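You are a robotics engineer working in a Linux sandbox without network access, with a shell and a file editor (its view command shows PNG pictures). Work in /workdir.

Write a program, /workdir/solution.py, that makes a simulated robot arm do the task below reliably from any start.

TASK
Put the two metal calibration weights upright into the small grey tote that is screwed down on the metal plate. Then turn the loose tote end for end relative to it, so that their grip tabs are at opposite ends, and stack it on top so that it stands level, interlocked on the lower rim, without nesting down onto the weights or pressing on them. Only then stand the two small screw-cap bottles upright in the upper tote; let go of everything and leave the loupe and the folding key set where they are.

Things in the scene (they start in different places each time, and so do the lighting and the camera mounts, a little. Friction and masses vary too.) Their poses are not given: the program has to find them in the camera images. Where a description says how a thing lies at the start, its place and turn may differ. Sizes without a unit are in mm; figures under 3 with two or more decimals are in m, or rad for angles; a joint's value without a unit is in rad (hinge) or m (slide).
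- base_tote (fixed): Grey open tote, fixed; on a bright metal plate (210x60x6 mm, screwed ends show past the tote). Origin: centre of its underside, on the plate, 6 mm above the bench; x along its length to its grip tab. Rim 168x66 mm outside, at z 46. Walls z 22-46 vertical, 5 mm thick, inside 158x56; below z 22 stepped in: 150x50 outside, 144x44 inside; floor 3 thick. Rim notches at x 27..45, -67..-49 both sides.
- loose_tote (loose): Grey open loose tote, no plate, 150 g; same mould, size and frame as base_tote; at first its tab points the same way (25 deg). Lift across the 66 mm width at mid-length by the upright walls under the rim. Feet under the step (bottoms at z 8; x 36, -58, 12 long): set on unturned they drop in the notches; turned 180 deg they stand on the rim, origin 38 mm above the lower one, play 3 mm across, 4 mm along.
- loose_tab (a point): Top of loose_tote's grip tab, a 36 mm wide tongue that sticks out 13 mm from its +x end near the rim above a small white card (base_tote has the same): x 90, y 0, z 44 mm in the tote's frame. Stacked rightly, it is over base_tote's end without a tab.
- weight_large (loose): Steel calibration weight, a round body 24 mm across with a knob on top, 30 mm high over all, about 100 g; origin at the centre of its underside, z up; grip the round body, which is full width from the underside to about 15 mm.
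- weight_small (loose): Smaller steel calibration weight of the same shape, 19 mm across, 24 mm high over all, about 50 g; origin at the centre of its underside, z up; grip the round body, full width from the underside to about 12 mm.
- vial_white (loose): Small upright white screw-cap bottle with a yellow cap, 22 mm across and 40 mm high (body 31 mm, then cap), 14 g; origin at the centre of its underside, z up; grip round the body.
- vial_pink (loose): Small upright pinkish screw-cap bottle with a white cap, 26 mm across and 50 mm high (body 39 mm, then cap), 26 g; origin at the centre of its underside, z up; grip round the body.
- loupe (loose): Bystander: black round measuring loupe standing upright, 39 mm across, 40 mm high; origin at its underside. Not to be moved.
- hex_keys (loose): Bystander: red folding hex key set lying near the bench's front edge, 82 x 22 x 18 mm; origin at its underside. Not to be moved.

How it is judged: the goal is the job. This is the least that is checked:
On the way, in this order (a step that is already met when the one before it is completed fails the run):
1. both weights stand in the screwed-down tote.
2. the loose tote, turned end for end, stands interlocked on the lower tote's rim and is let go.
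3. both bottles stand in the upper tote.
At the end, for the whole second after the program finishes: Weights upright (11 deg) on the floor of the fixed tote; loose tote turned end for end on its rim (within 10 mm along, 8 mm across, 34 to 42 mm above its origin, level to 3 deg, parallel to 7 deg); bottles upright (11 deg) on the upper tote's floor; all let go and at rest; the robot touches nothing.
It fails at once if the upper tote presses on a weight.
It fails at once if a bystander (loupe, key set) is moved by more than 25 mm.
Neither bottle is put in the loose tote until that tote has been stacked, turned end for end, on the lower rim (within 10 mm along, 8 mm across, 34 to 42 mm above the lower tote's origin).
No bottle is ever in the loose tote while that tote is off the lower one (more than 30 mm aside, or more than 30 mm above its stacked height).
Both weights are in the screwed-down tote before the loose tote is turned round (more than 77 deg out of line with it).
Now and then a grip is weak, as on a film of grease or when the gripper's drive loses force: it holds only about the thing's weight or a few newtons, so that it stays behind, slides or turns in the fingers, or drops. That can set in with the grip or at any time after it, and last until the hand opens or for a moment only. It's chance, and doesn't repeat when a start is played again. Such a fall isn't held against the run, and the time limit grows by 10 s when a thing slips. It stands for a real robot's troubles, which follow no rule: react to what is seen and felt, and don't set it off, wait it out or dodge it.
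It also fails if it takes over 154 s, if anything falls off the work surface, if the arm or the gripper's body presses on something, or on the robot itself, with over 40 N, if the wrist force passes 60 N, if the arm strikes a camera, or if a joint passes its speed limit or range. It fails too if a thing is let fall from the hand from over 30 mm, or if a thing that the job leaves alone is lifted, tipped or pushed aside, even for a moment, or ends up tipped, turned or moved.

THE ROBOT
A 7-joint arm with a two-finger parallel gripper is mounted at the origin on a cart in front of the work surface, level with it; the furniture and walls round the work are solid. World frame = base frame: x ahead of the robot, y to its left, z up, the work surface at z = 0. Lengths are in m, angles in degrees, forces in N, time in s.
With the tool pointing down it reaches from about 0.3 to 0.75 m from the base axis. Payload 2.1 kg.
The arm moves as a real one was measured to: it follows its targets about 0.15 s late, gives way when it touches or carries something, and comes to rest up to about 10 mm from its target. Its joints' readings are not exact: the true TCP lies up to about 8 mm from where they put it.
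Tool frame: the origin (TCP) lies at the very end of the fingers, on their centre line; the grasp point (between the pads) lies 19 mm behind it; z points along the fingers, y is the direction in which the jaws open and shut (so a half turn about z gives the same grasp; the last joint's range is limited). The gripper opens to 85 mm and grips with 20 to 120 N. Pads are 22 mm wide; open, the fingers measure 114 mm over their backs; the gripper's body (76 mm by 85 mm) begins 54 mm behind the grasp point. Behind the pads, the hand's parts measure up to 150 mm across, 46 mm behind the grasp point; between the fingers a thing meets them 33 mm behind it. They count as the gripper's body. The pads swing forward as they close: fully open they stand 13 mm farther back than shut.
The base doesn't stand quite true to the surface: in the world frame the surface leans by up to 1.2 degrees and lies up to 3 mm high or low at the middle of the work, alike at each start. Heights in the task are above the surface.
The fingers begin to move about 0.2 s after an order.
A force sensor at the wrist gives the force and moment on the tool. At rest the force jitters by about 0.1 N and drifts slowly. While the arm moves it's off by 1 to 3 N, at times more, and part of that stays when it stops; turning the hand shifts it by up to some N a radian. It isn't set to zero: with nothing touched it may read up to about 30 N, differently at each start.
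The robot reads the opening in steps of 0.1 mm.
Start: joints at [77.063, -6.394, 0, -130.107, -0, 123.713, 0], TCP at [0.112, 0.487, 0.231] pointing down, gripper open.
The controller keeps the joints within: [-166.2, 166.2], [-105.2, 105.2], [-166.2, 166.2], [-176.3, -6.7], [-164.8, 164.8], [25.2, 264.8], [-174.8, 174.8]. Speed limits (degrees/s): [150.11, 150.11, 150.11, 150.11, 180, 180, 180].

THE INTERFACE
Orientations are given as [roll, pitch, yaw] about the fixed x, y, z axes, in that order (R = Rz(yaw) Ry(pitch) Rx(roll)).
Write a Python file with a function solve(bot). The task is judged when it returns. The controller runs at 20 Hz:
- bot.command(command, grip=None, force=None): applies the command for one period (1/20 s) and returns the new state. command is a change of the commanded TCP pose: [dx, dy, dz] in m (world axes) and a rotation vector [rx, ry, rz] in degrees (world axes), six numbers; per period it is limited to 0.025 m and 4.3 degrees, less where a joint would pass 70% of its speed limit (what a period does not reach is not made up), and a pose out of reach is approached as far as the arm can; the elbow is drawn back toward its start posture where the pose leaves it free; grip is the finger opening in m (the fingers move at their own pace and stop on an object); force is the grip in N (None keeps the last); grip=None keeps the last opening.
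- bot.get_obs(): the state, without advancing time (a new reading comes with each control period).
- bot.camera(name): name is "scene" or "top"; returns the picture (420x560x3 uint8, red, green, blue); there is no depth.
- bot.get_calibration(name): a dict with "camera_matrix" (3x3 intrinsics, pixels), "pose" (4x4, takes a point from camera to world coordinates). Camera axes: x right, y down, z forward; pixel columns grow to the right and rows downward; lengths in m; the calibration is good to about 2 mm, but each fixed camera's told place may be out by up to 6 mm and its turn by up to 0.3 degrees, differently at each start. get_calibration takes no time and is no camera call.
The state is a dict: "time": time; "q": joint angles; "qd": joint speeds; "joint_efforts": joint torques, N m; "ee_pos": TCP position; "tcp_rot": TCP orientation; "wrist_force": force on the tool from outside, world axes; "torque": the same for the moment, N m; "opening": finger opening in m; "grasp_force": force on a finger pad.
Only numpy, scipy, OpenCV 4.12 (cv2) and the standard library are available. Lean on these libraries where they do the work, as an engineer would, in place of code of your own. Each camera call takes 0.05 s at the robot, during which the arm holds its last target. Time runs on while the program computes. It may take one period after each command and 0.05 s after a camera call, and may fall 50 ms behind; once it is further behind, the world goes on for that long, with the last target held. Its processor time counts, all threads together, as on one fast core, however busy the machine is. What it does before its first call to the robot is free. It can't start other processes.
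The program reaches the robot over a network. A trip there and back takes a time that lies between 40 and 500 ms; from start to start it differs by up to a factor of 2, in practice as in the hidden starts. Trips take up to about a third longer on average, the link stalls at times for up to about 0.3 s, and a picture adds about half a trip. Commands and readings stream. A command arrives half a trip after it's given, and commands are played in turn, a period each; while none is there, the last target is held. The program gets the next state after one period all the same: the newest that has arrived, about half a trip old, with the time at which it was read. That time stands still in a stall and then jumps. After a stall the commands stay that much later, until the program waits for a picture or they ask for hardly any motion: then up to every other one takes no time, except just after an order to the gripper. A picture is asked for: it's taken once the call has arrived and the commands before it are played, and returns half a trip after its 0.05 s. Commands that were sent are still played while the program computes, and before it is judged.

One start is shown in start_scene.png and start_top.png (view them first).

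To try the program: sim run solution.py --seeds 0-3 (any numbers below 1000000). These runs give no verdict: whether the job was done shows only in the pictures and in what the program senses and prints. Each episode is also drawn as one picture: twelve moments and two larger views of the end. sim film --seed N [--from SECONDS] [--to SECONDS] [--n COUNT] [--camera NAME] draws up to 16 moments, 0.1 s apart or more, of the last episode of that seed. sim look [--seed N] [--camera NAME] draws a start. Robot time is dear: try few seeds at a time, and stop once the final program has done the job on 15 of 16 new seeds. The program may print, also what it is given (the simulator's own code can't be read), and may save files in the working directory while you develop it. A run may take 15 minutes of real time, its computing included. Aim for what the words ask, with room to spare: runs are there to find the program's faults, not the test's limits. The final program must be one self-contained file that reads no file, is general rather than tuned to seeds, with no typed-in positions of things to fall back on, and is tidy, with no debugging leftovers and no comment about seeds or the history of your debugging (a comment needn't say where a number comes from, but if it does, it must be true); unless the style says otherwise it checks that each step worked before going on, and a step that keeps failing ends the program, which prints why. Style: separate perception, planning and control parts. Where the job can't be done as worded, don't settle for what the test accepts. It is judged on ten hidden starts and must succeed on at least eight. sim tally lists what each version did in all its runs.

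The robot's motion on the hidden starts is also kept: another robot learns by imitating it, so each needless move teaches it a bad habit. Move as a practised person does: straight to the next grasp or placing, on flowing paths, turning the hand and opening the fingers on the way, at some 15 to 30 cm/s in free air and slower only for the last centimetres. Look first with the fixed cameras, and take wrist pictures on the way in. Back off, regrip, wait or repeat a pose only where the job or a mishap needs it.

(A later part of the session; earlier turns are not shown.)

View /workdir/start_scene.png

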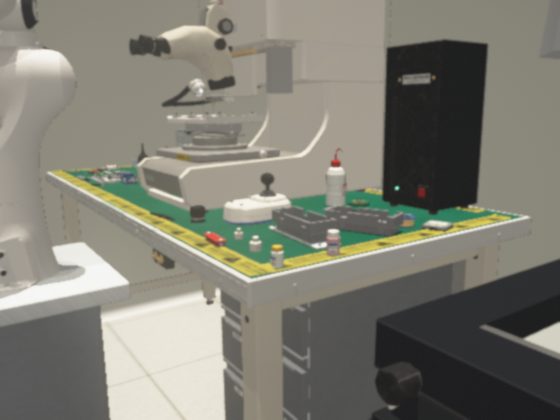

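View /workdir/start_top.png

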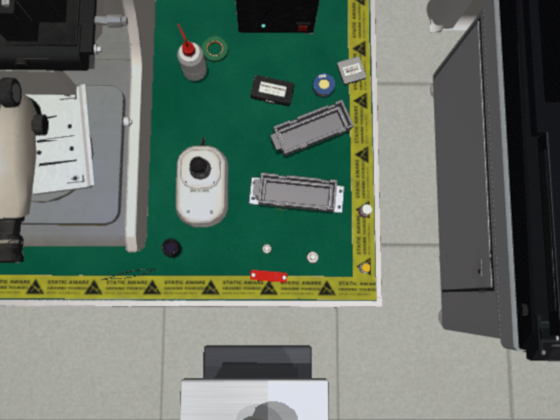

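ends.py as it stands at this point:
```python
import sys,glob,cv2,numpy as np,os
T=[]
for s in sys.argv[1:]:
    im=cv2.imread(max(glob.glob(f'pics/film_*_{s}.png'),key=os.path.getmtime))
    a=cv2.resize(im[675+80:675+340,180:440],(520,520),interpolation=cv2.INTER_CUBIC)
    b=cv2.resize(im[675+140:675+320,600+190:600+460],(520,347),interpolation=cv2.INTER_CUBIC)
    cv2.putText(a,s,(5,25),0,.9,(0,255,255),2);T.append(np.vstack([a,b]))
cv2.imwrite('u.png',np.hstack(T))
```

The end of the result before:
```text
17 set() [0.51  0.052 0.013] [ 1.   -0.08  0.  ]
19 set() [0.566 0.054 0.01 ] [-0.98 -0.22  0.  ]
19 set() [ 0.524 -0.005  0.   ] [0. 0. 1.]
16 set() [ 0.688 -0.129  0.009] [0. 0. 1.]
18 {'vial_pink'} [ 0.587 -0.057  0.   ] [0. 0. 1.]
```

```bash
cd /workdir && md5sum solution.py; sim run solution.py --seeds 111 | tail -4; sim run solution.py --seeds 200-203 | tee g1.txt | grep -v -e 'felt on' -e printed -e drawn; python3 ends.py 200 201 202 203
```

View /workdir/u.png

```text
c6ef5335ebe8a52383aff2eb05ab5569  solution.py
     40.4 s  vial_pink set down and felt on the floor
     42.1 s  done: the stack and both bottles are seen in place
seed 111 drawn, picture: /workdir/pics/film_84_111.png
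1 run
seed 200: ran (42.63 s, 1.39 s of it while the program computed)
  peaks (forces smoothed over 0.04 s; joint_speed as a share of its limit): {'wrist_N': 9.54, 'joint_speed': 0.46}
     24.7 s  tote stacked and felt to be seated
     39.9 s  done: the stack and both bottles are seen in place
seed 201: ran (39.61 s, 1.43 s of it while the program computed)
  peaks (forces smoothed over 0.04 s; joint_speed as a share of its limit): {'wrist_N': 7.45, 'joint_speed': 0.45}
     22.9 s  tote stacked and felt to be seated
     37.1 s  done: the stack and both bottles are seen in place
seed 202: ran (42.14 s, 1.38 s of it while the program computed)
  peaks (forces smoothed over 0.04 s; joint_speed as a share of its limit): {'wrist_N': 10.38, 'joint_speed': 0.47}
     22.8 s  tote stacked and felt to be seated
     32.1 s  weak grip: setting it down to grip again
     39.7 s  done: the stack and both bottles are seen in place
seed 203: ran (42.2 s, 1.23 s of it while the program computed)
  peaks (forces smoothed over 0.04 s; joint_speed as a share of its limit): {'wrist_N': 9.88, 'joint_speed': 0.54}
     25.2 s  tote stacked and felt to be seated
     39.5 s  done: the stack and both bottles are seen in place
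4 run
```

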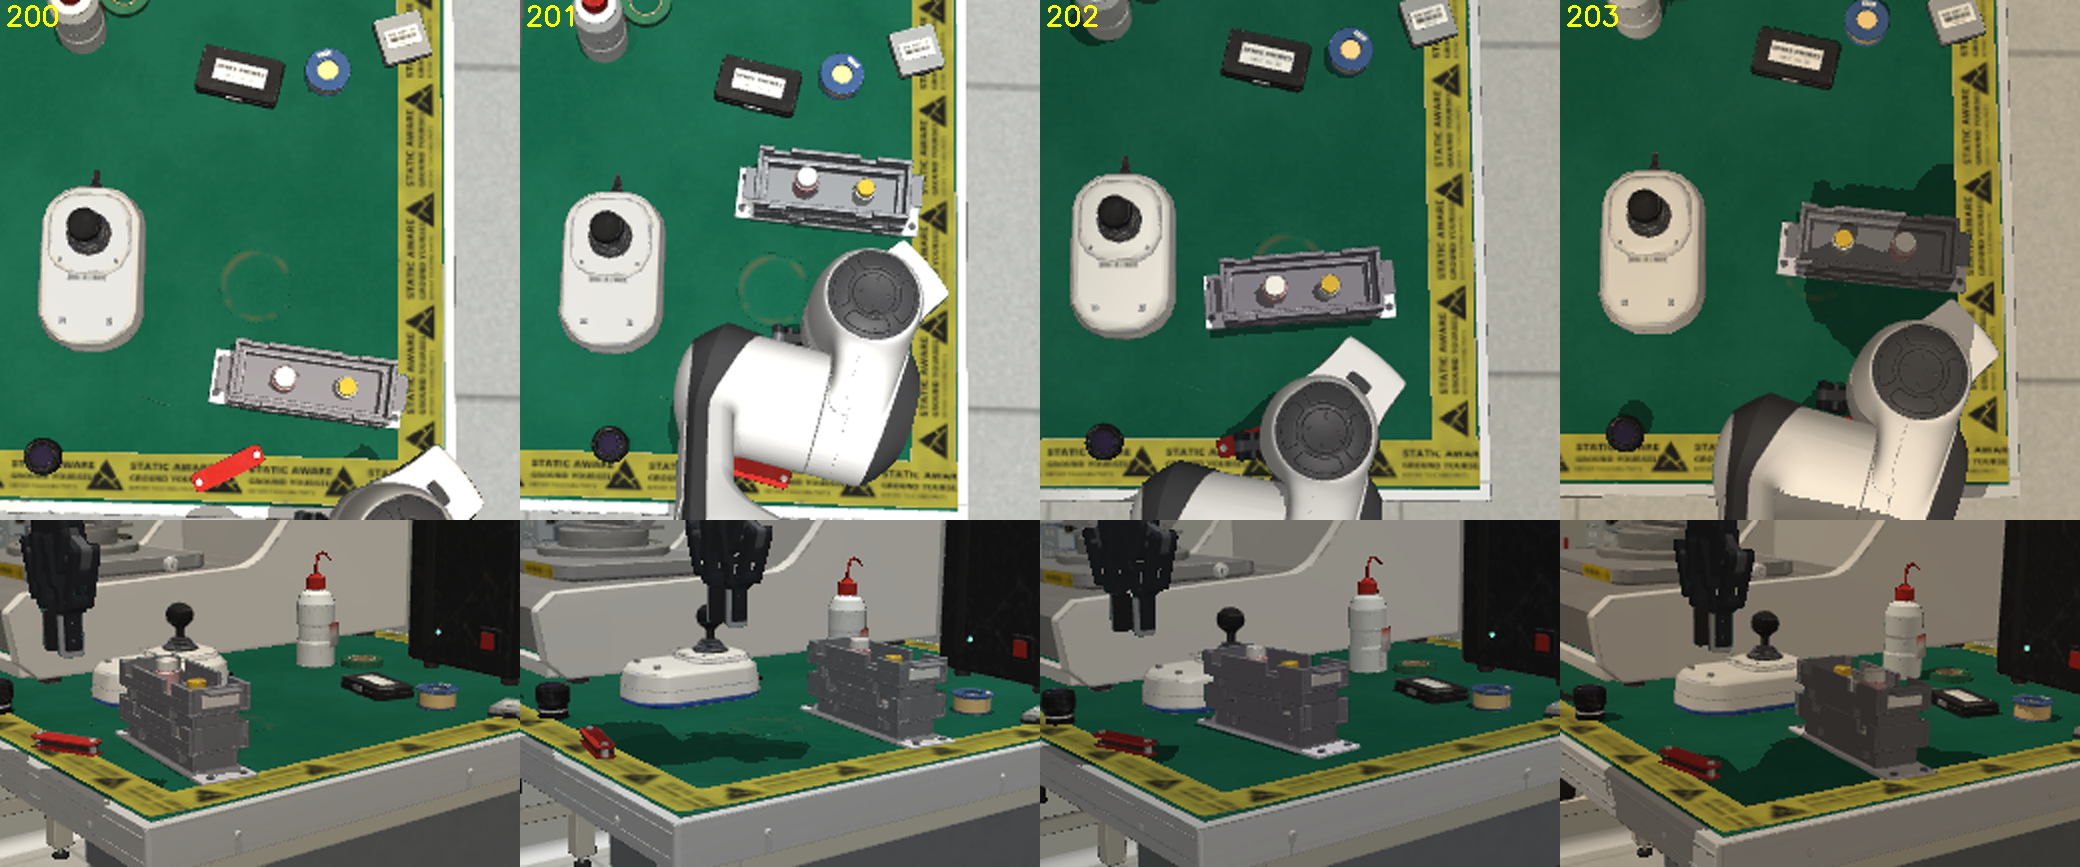

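```bash
cd /workdir && python3 - <<'E'
import cv2,glob,numpy as np
im=cv2.imread(glob.glob('pics/film_*_202.png')[0])
a=cv2.resize(im[675+190:675+260,250:390],None,fx=7,fy=7,interpolation=cv2.INTER_CUBIC)
b=cv2.resize(im[675+190:675+275,600+245:600+385],None,fx=7,fy=7,interpolation=cv2.INTER_CUBIC)
cv2.imwrite('t.png',np.vstack([a,cv2.convertScaleAbs(b,alpha=1.8)]))
E
sim run solution.py --seeds 204-207 | tee g2.txt | grep -v -e 'felt on' -e printed -e drawn; python3 ends.py 204 205 206 207
```

View /workdir/t.png

View /workdir/u.png

```text
seed 204: ran (39.76 s, 1.37 s of it while the program computed)
  peaks (forces smoothed over 0.04 s; joint_speed as a share of its limit): {'wrist_N': 9.71, 'joint_speed': 0.4}
     24.0 s  tote stacked and felt to be seated
     37.2 s  done: the stack and both bottles are seen in place
seed 205: ran (44.03 s, 1.28 s of it while the program computed)
  peaks (forces smoothed over 0.04 s; joint_speed as a share of its limit): {'wrist_N': 10.98, 'joint_speed': 0.46}
     23.8 s  tote stacked and felt to be seated
     33.5 s  weak grip: setting it down to grip again
     41.6 s  done: the stack and both bottles are seen in place
seed 206: ran (39.88 s, 1.13 s of it while the program computed)
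  peaks (forces smoothed over 0.04 s; joint_speed as a share of its limit): {'wrist_N': 8.48, 'joint_speed': 0.44}
     23.5 s  tote stacked and felt to be seated
     37.3 s  done: the stack and both bottles are seen in place
seed 207: ran (42.42 s, 1.53 s of it while the program computed)
  peaks (forces smoothed over 0.04 s; joint_speed as a share of its limit): {'wrist_N': 8.83, 'joint_speed': 0.44}
     23.5 s  tote stacked and felt to be seated
     39.6 s  done: the stack and both bottles are seen in place
4 run
```

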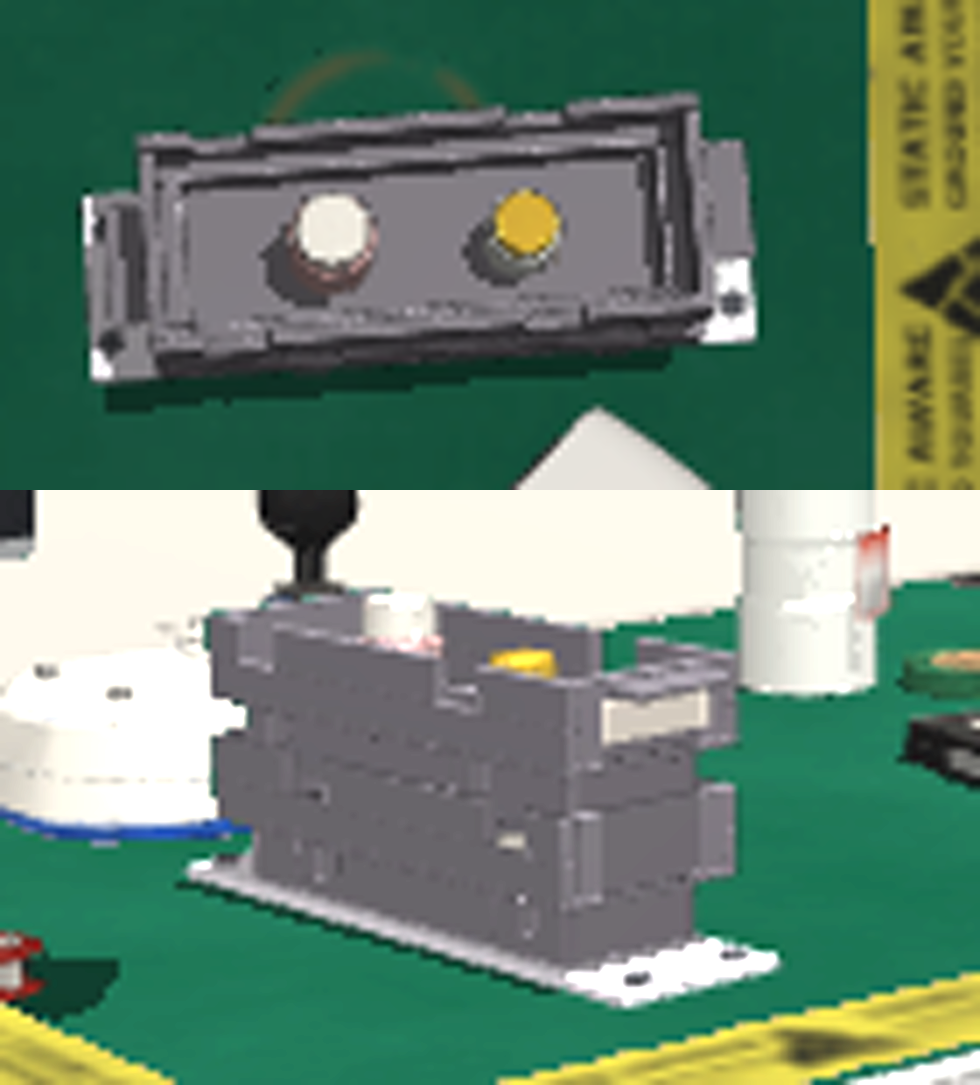

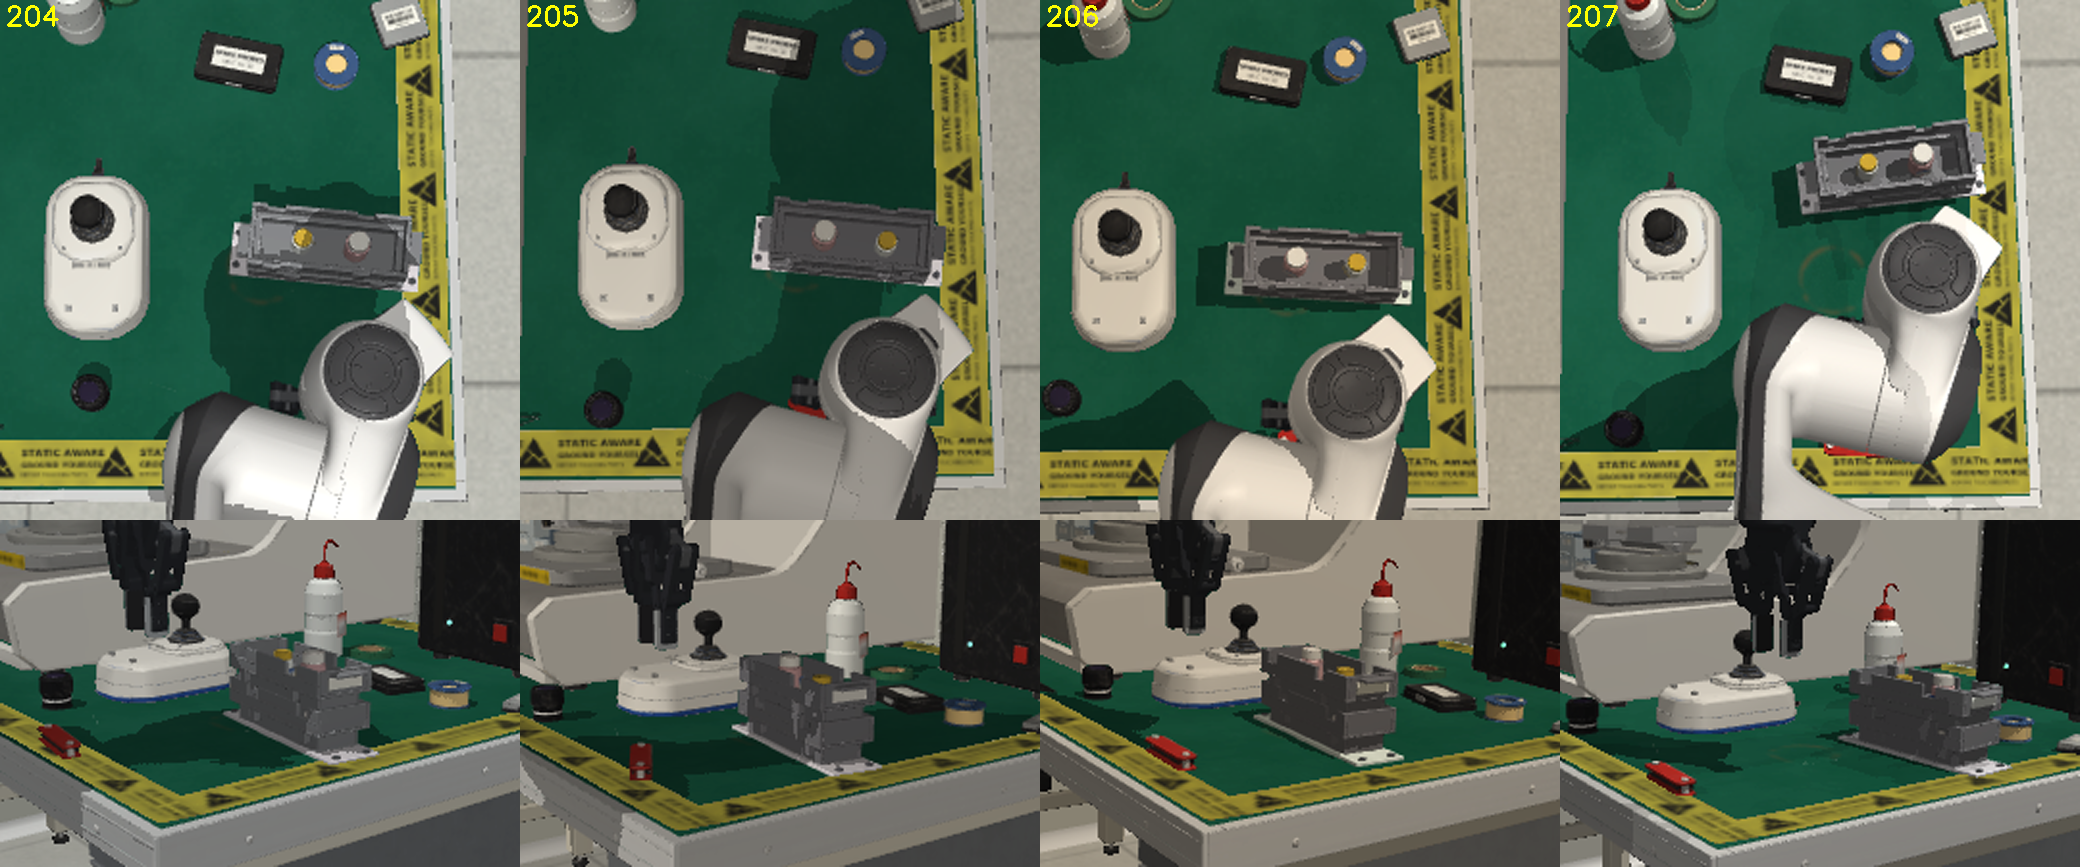

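```bash
cd /workdir && sim run solution.py --seeds 208-211 | tee g3.txt | grep -v -e 'felt on' -e printed -e drawn; python3 ends.py 208 209 210 211
```

View /workdir/u.png

```text
seed 208: ran (41.43 s, 1.52 s of it while the program computed)
  peaks (forces smoothed over 0.04 s; joint_speed as a share of its limit): {'wrist_N': 10.34, 'joint_speed': 0.46}
     23.9 s  tote stacked and felt to be seated
     38.8 s  done: the stack and both bottles are seen in place
seed 209: ran (42.93 s, 1.43 s of it while the program computed)
  peaks (forces smoothed over 0.04 s; joint_speed as a share of its limit): {'wrist_N': 10.14, 'joint_speed': 0.54}
     23.9 s  tote stacked and felt to be seated
     40.3 s  done: the stack and both bottles are seen in place
seed 210: ran (42.82 s, 1.29 s of it while the program computed)
  peaks (forces smoothed over 0.04 s; joint_speed as a share of its limit): {'wrist_N': 11.91, 'joint_speed': 0.45}
     24.0 s  tote stacked and felt to be seated
     40.1 s  done: the stack and both bottles are seen in place
seed 211: ran (40.47 s, 1.49 s of it while the program computed)
  peaks (forces smoothed over 0.04 s; joint_speed as a share of its limit): {'wrist_N': 9.27, 'joint_speed': 0.46}
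     23.8 s  tote stacked and felt to be seated
     37.8 s  done: the stack and both bottles are seen in place
4 run
```

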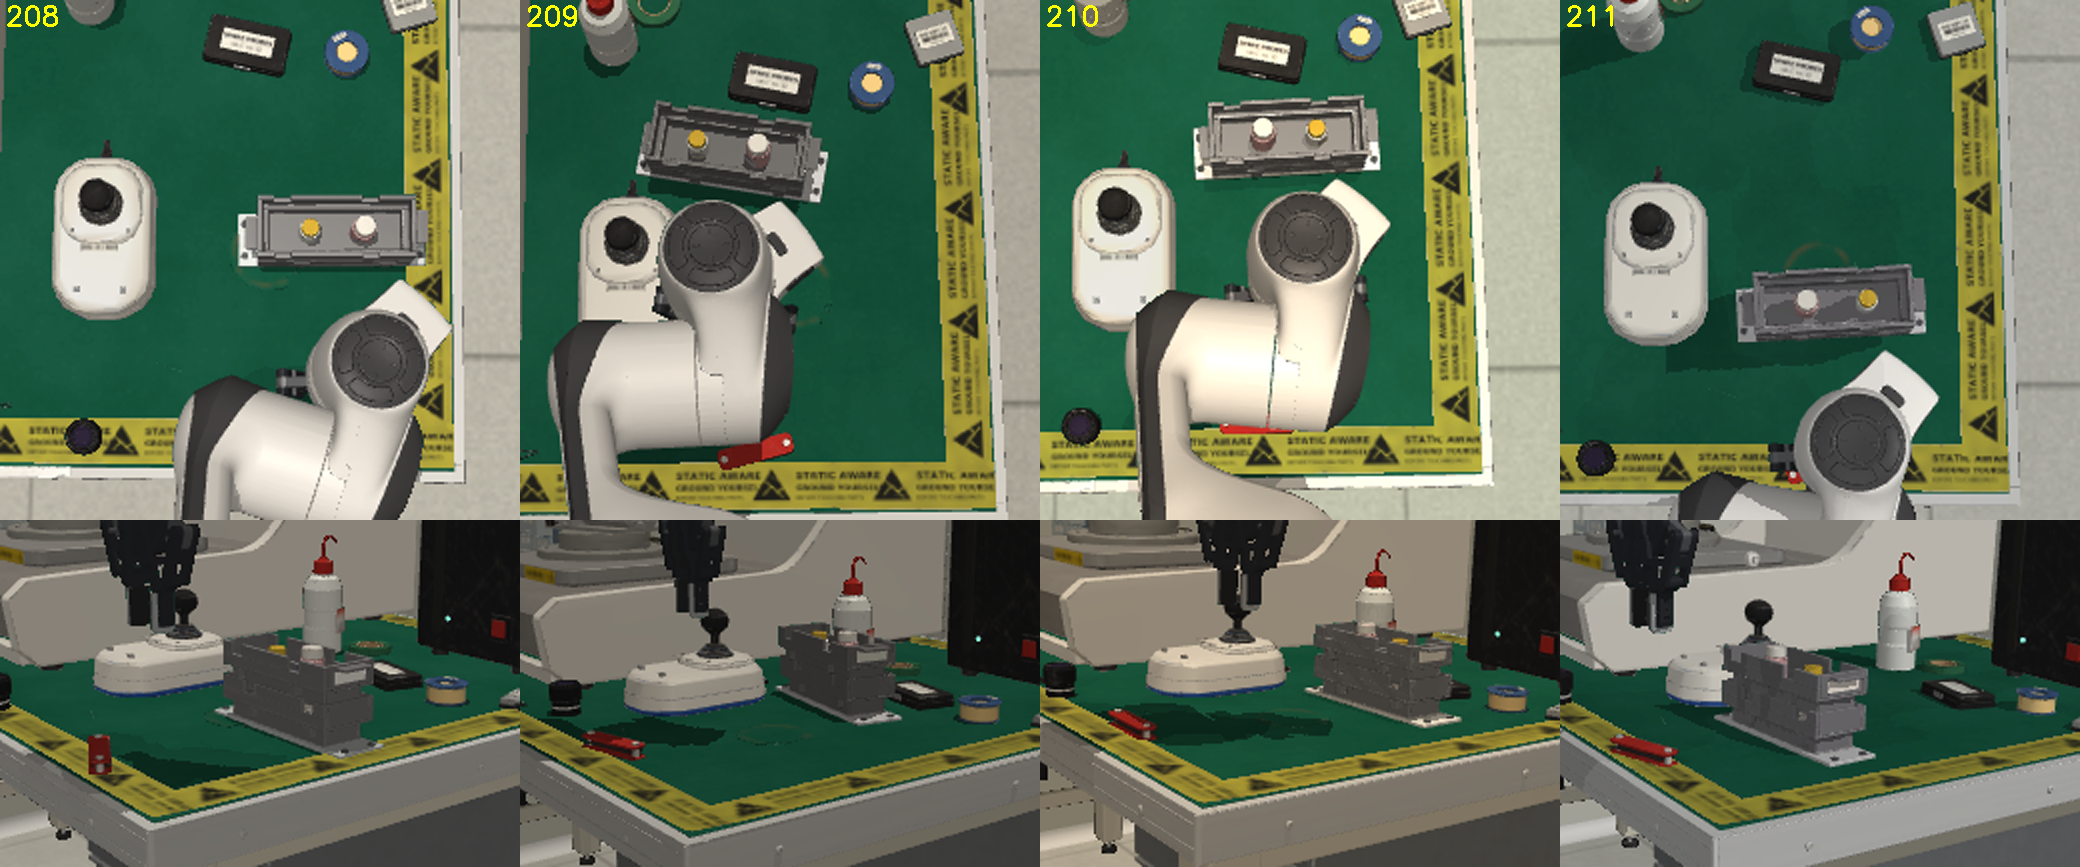

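```bash
cd /workdir && sim run solution.py --seeds 212-215 | tee g4.txt | grep -v -e 'felt on' -e printed -e drawn; python3 ends.py 212 213 214 215; sim tally | tail -2; md5sum solution.py; cat g?.txt | grep -c 'weak grip'; grep -n -i -e dbg -e seed solution.py
```

View /workdir/u.png

```text
seed 212: ran (43.74 s, 1.67 s of it while the program computed)
  peaks (forces smoothed over 0.04 s; joint_speed as a share of its limit): {'wrist_N': 7.51, 'joint_speed': 0.48}
     24.8 s  tote stacked and felt to be seated
     40.8 s  done: the stack and both bottles are seen in place
seed 213: ran (47.36 s, 1.26 s of it while the program computed)
  peaks (forces smoothed over 0.04 s; joint_speed as a share of its limit): {'wrist_N': 8.44, 'joint_speed': 0.43}
     20.1 s  weak grip: setting it down to grip again
     28.0 s  tote stacked and felt to be seated
     44.7 s  done: the stack and both bottles are seen in place
seed 214: ran (42.34 s, 1.43 s of it while the program computed)
  peaks (forces smoothed over 0.04 s; joint_speed as a share of its limit): {'wrist_N': 9.24, 'joint_speed': 0.48}
     24.7 s  tote stacked and felt to be seated
     39.7 s  done: the stack and both bottles are seen in place
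seed 215: ran (41.54 s, 1.41 s of it while the program computed)
  peaks (forces smoothed over 0.04 s; joint_speed as a share of its limit): {'wrist_N': 12.46, 'joint_speed': 0.4}
     24.2 s  tote stacked and felt to be seated
     38.9 s  done: the stack and both bottles are seen in place
4 run
version 12, solution.py: 12 runs, on seeds 100-111; peak wrist force 19 N, highest fall 0 mm, largest shift of a thing to be left alone 0 mm
version 13, solution.py as it stands: 17 runs, on seeds 111,200-215; peak wrist force 12 N, highest fall 0 mm, largest shift of a thing to be left alone 0 mm
c6ef5335ebe8a52383aff2eb05ab5569  solution.py
3
```

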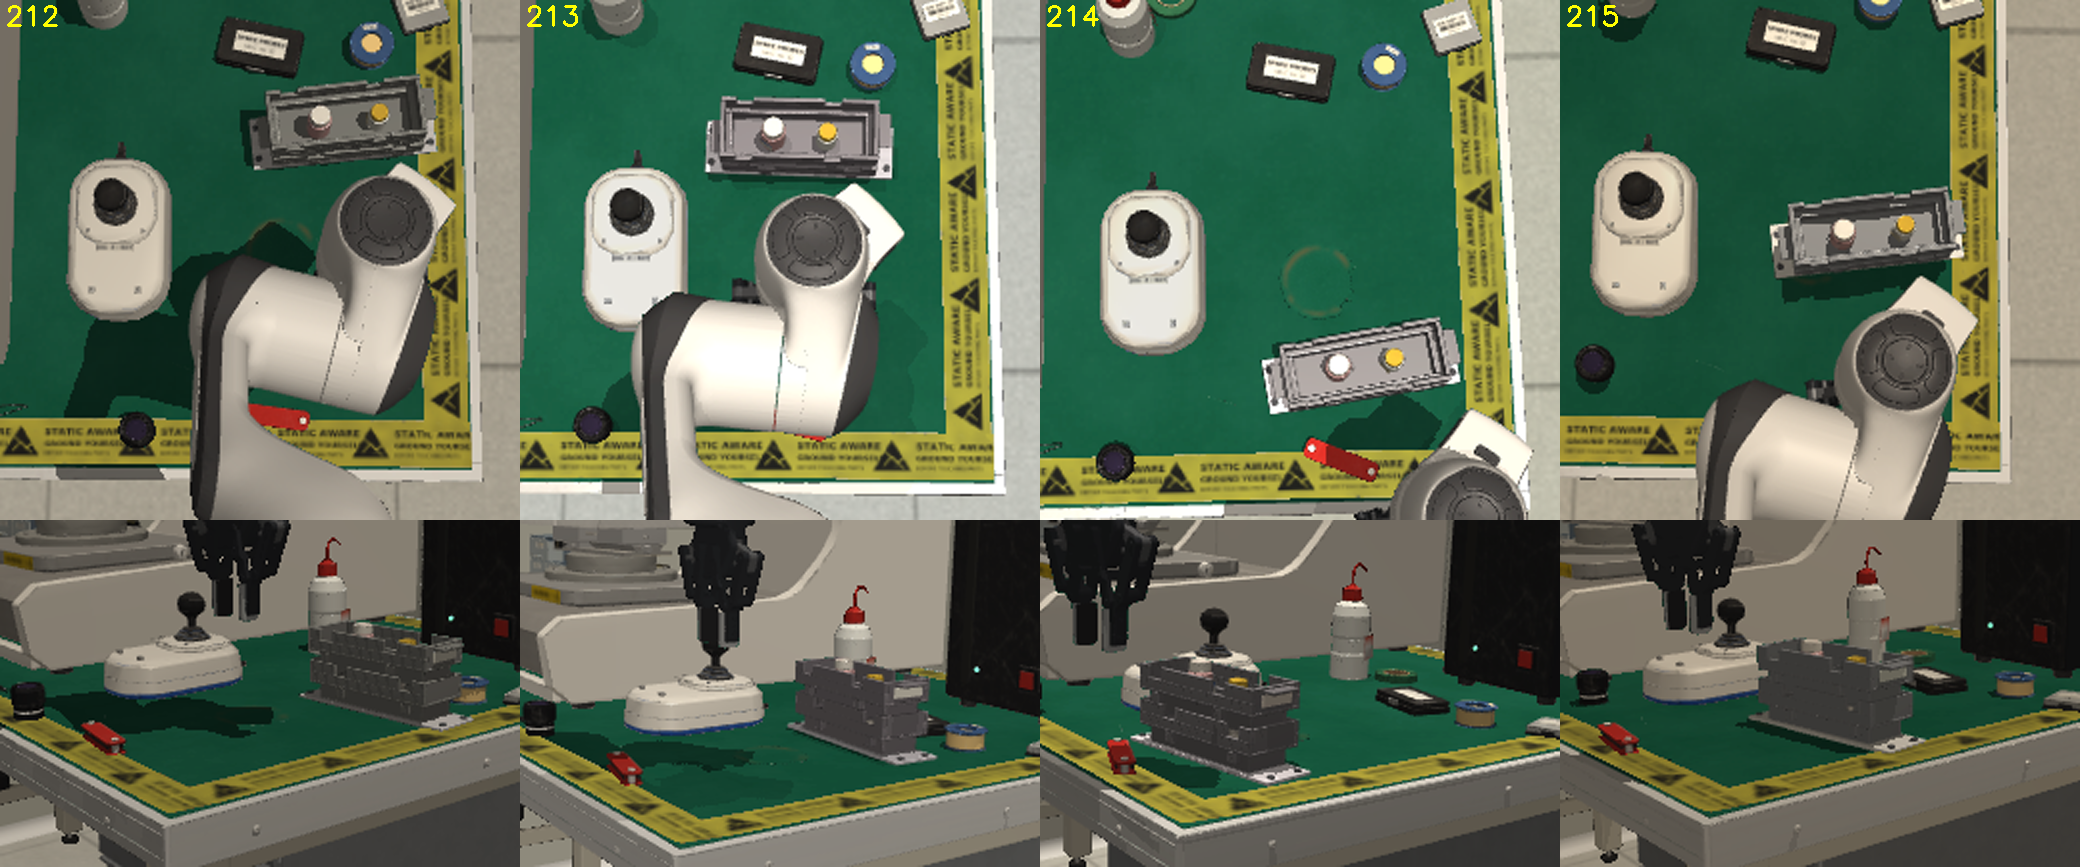

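```bash
cd /workdir && python3 - <<'E'
import re,subprocess,cv2,numpy as np
txt=''.join(open(f'g{i}.txt').read() for i in(1,2,3,4));T=[]
for sd,body in re.findall(r'seed (\d+): ran(.*?)done',txt,re.S):
    t=float(re.findall(r'([\d.]+) s  weight_',body)[-1])
    o=subprocess.run(f'sim film --seed {sd} --from {t+2.6:.1f} --to {t+2.7:.1f} --n 1 --camera top',shell=True,capture_output=True,text=True).stdout
    im=cv2.imread(o.split()[-1]);im=im[:450,:600] if im.shape[1]>=1200 and im.shape[0]<500 else cv2.resize(im,(600,450))
    a=cv2.resize(im[120:300,240:420],(450,450),interpolation=cv2.INTER_CUBIC);cv2.putText(a,sd,(5,25),0,.9,(0,255,255),2);T.append(a)
cv2.imwrite('u.png',np.vstack([np.hstack(T[i:i+4]) for i in range(0,16,4)]))
E
```

View /workdir/u.png

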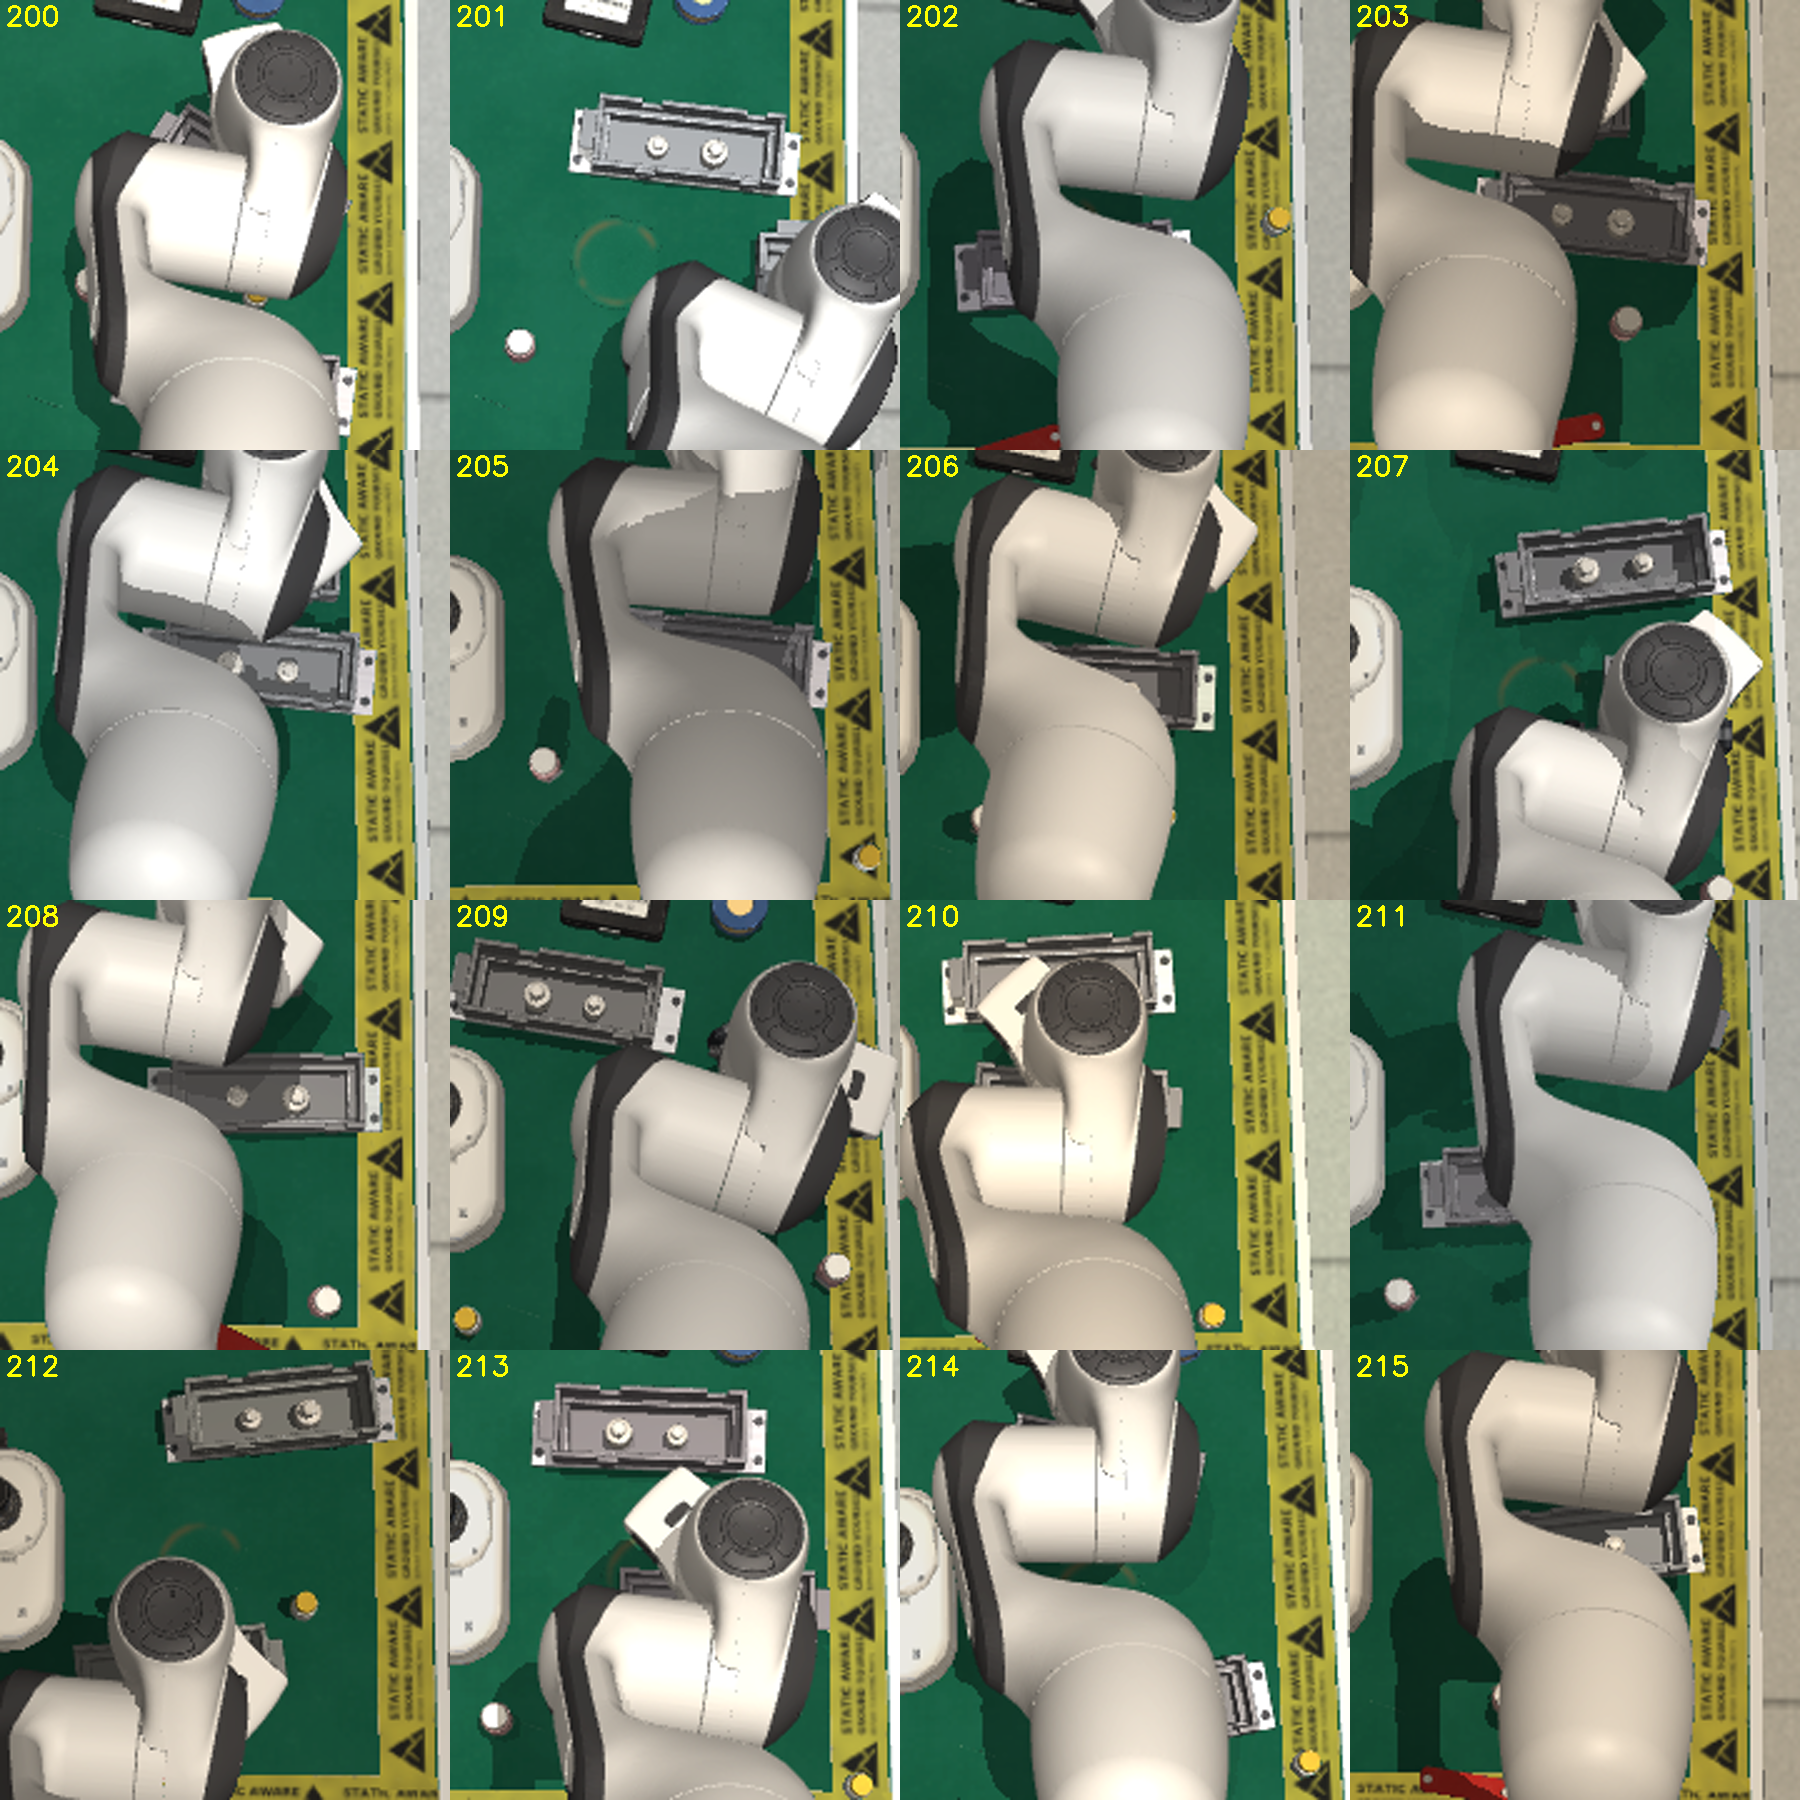

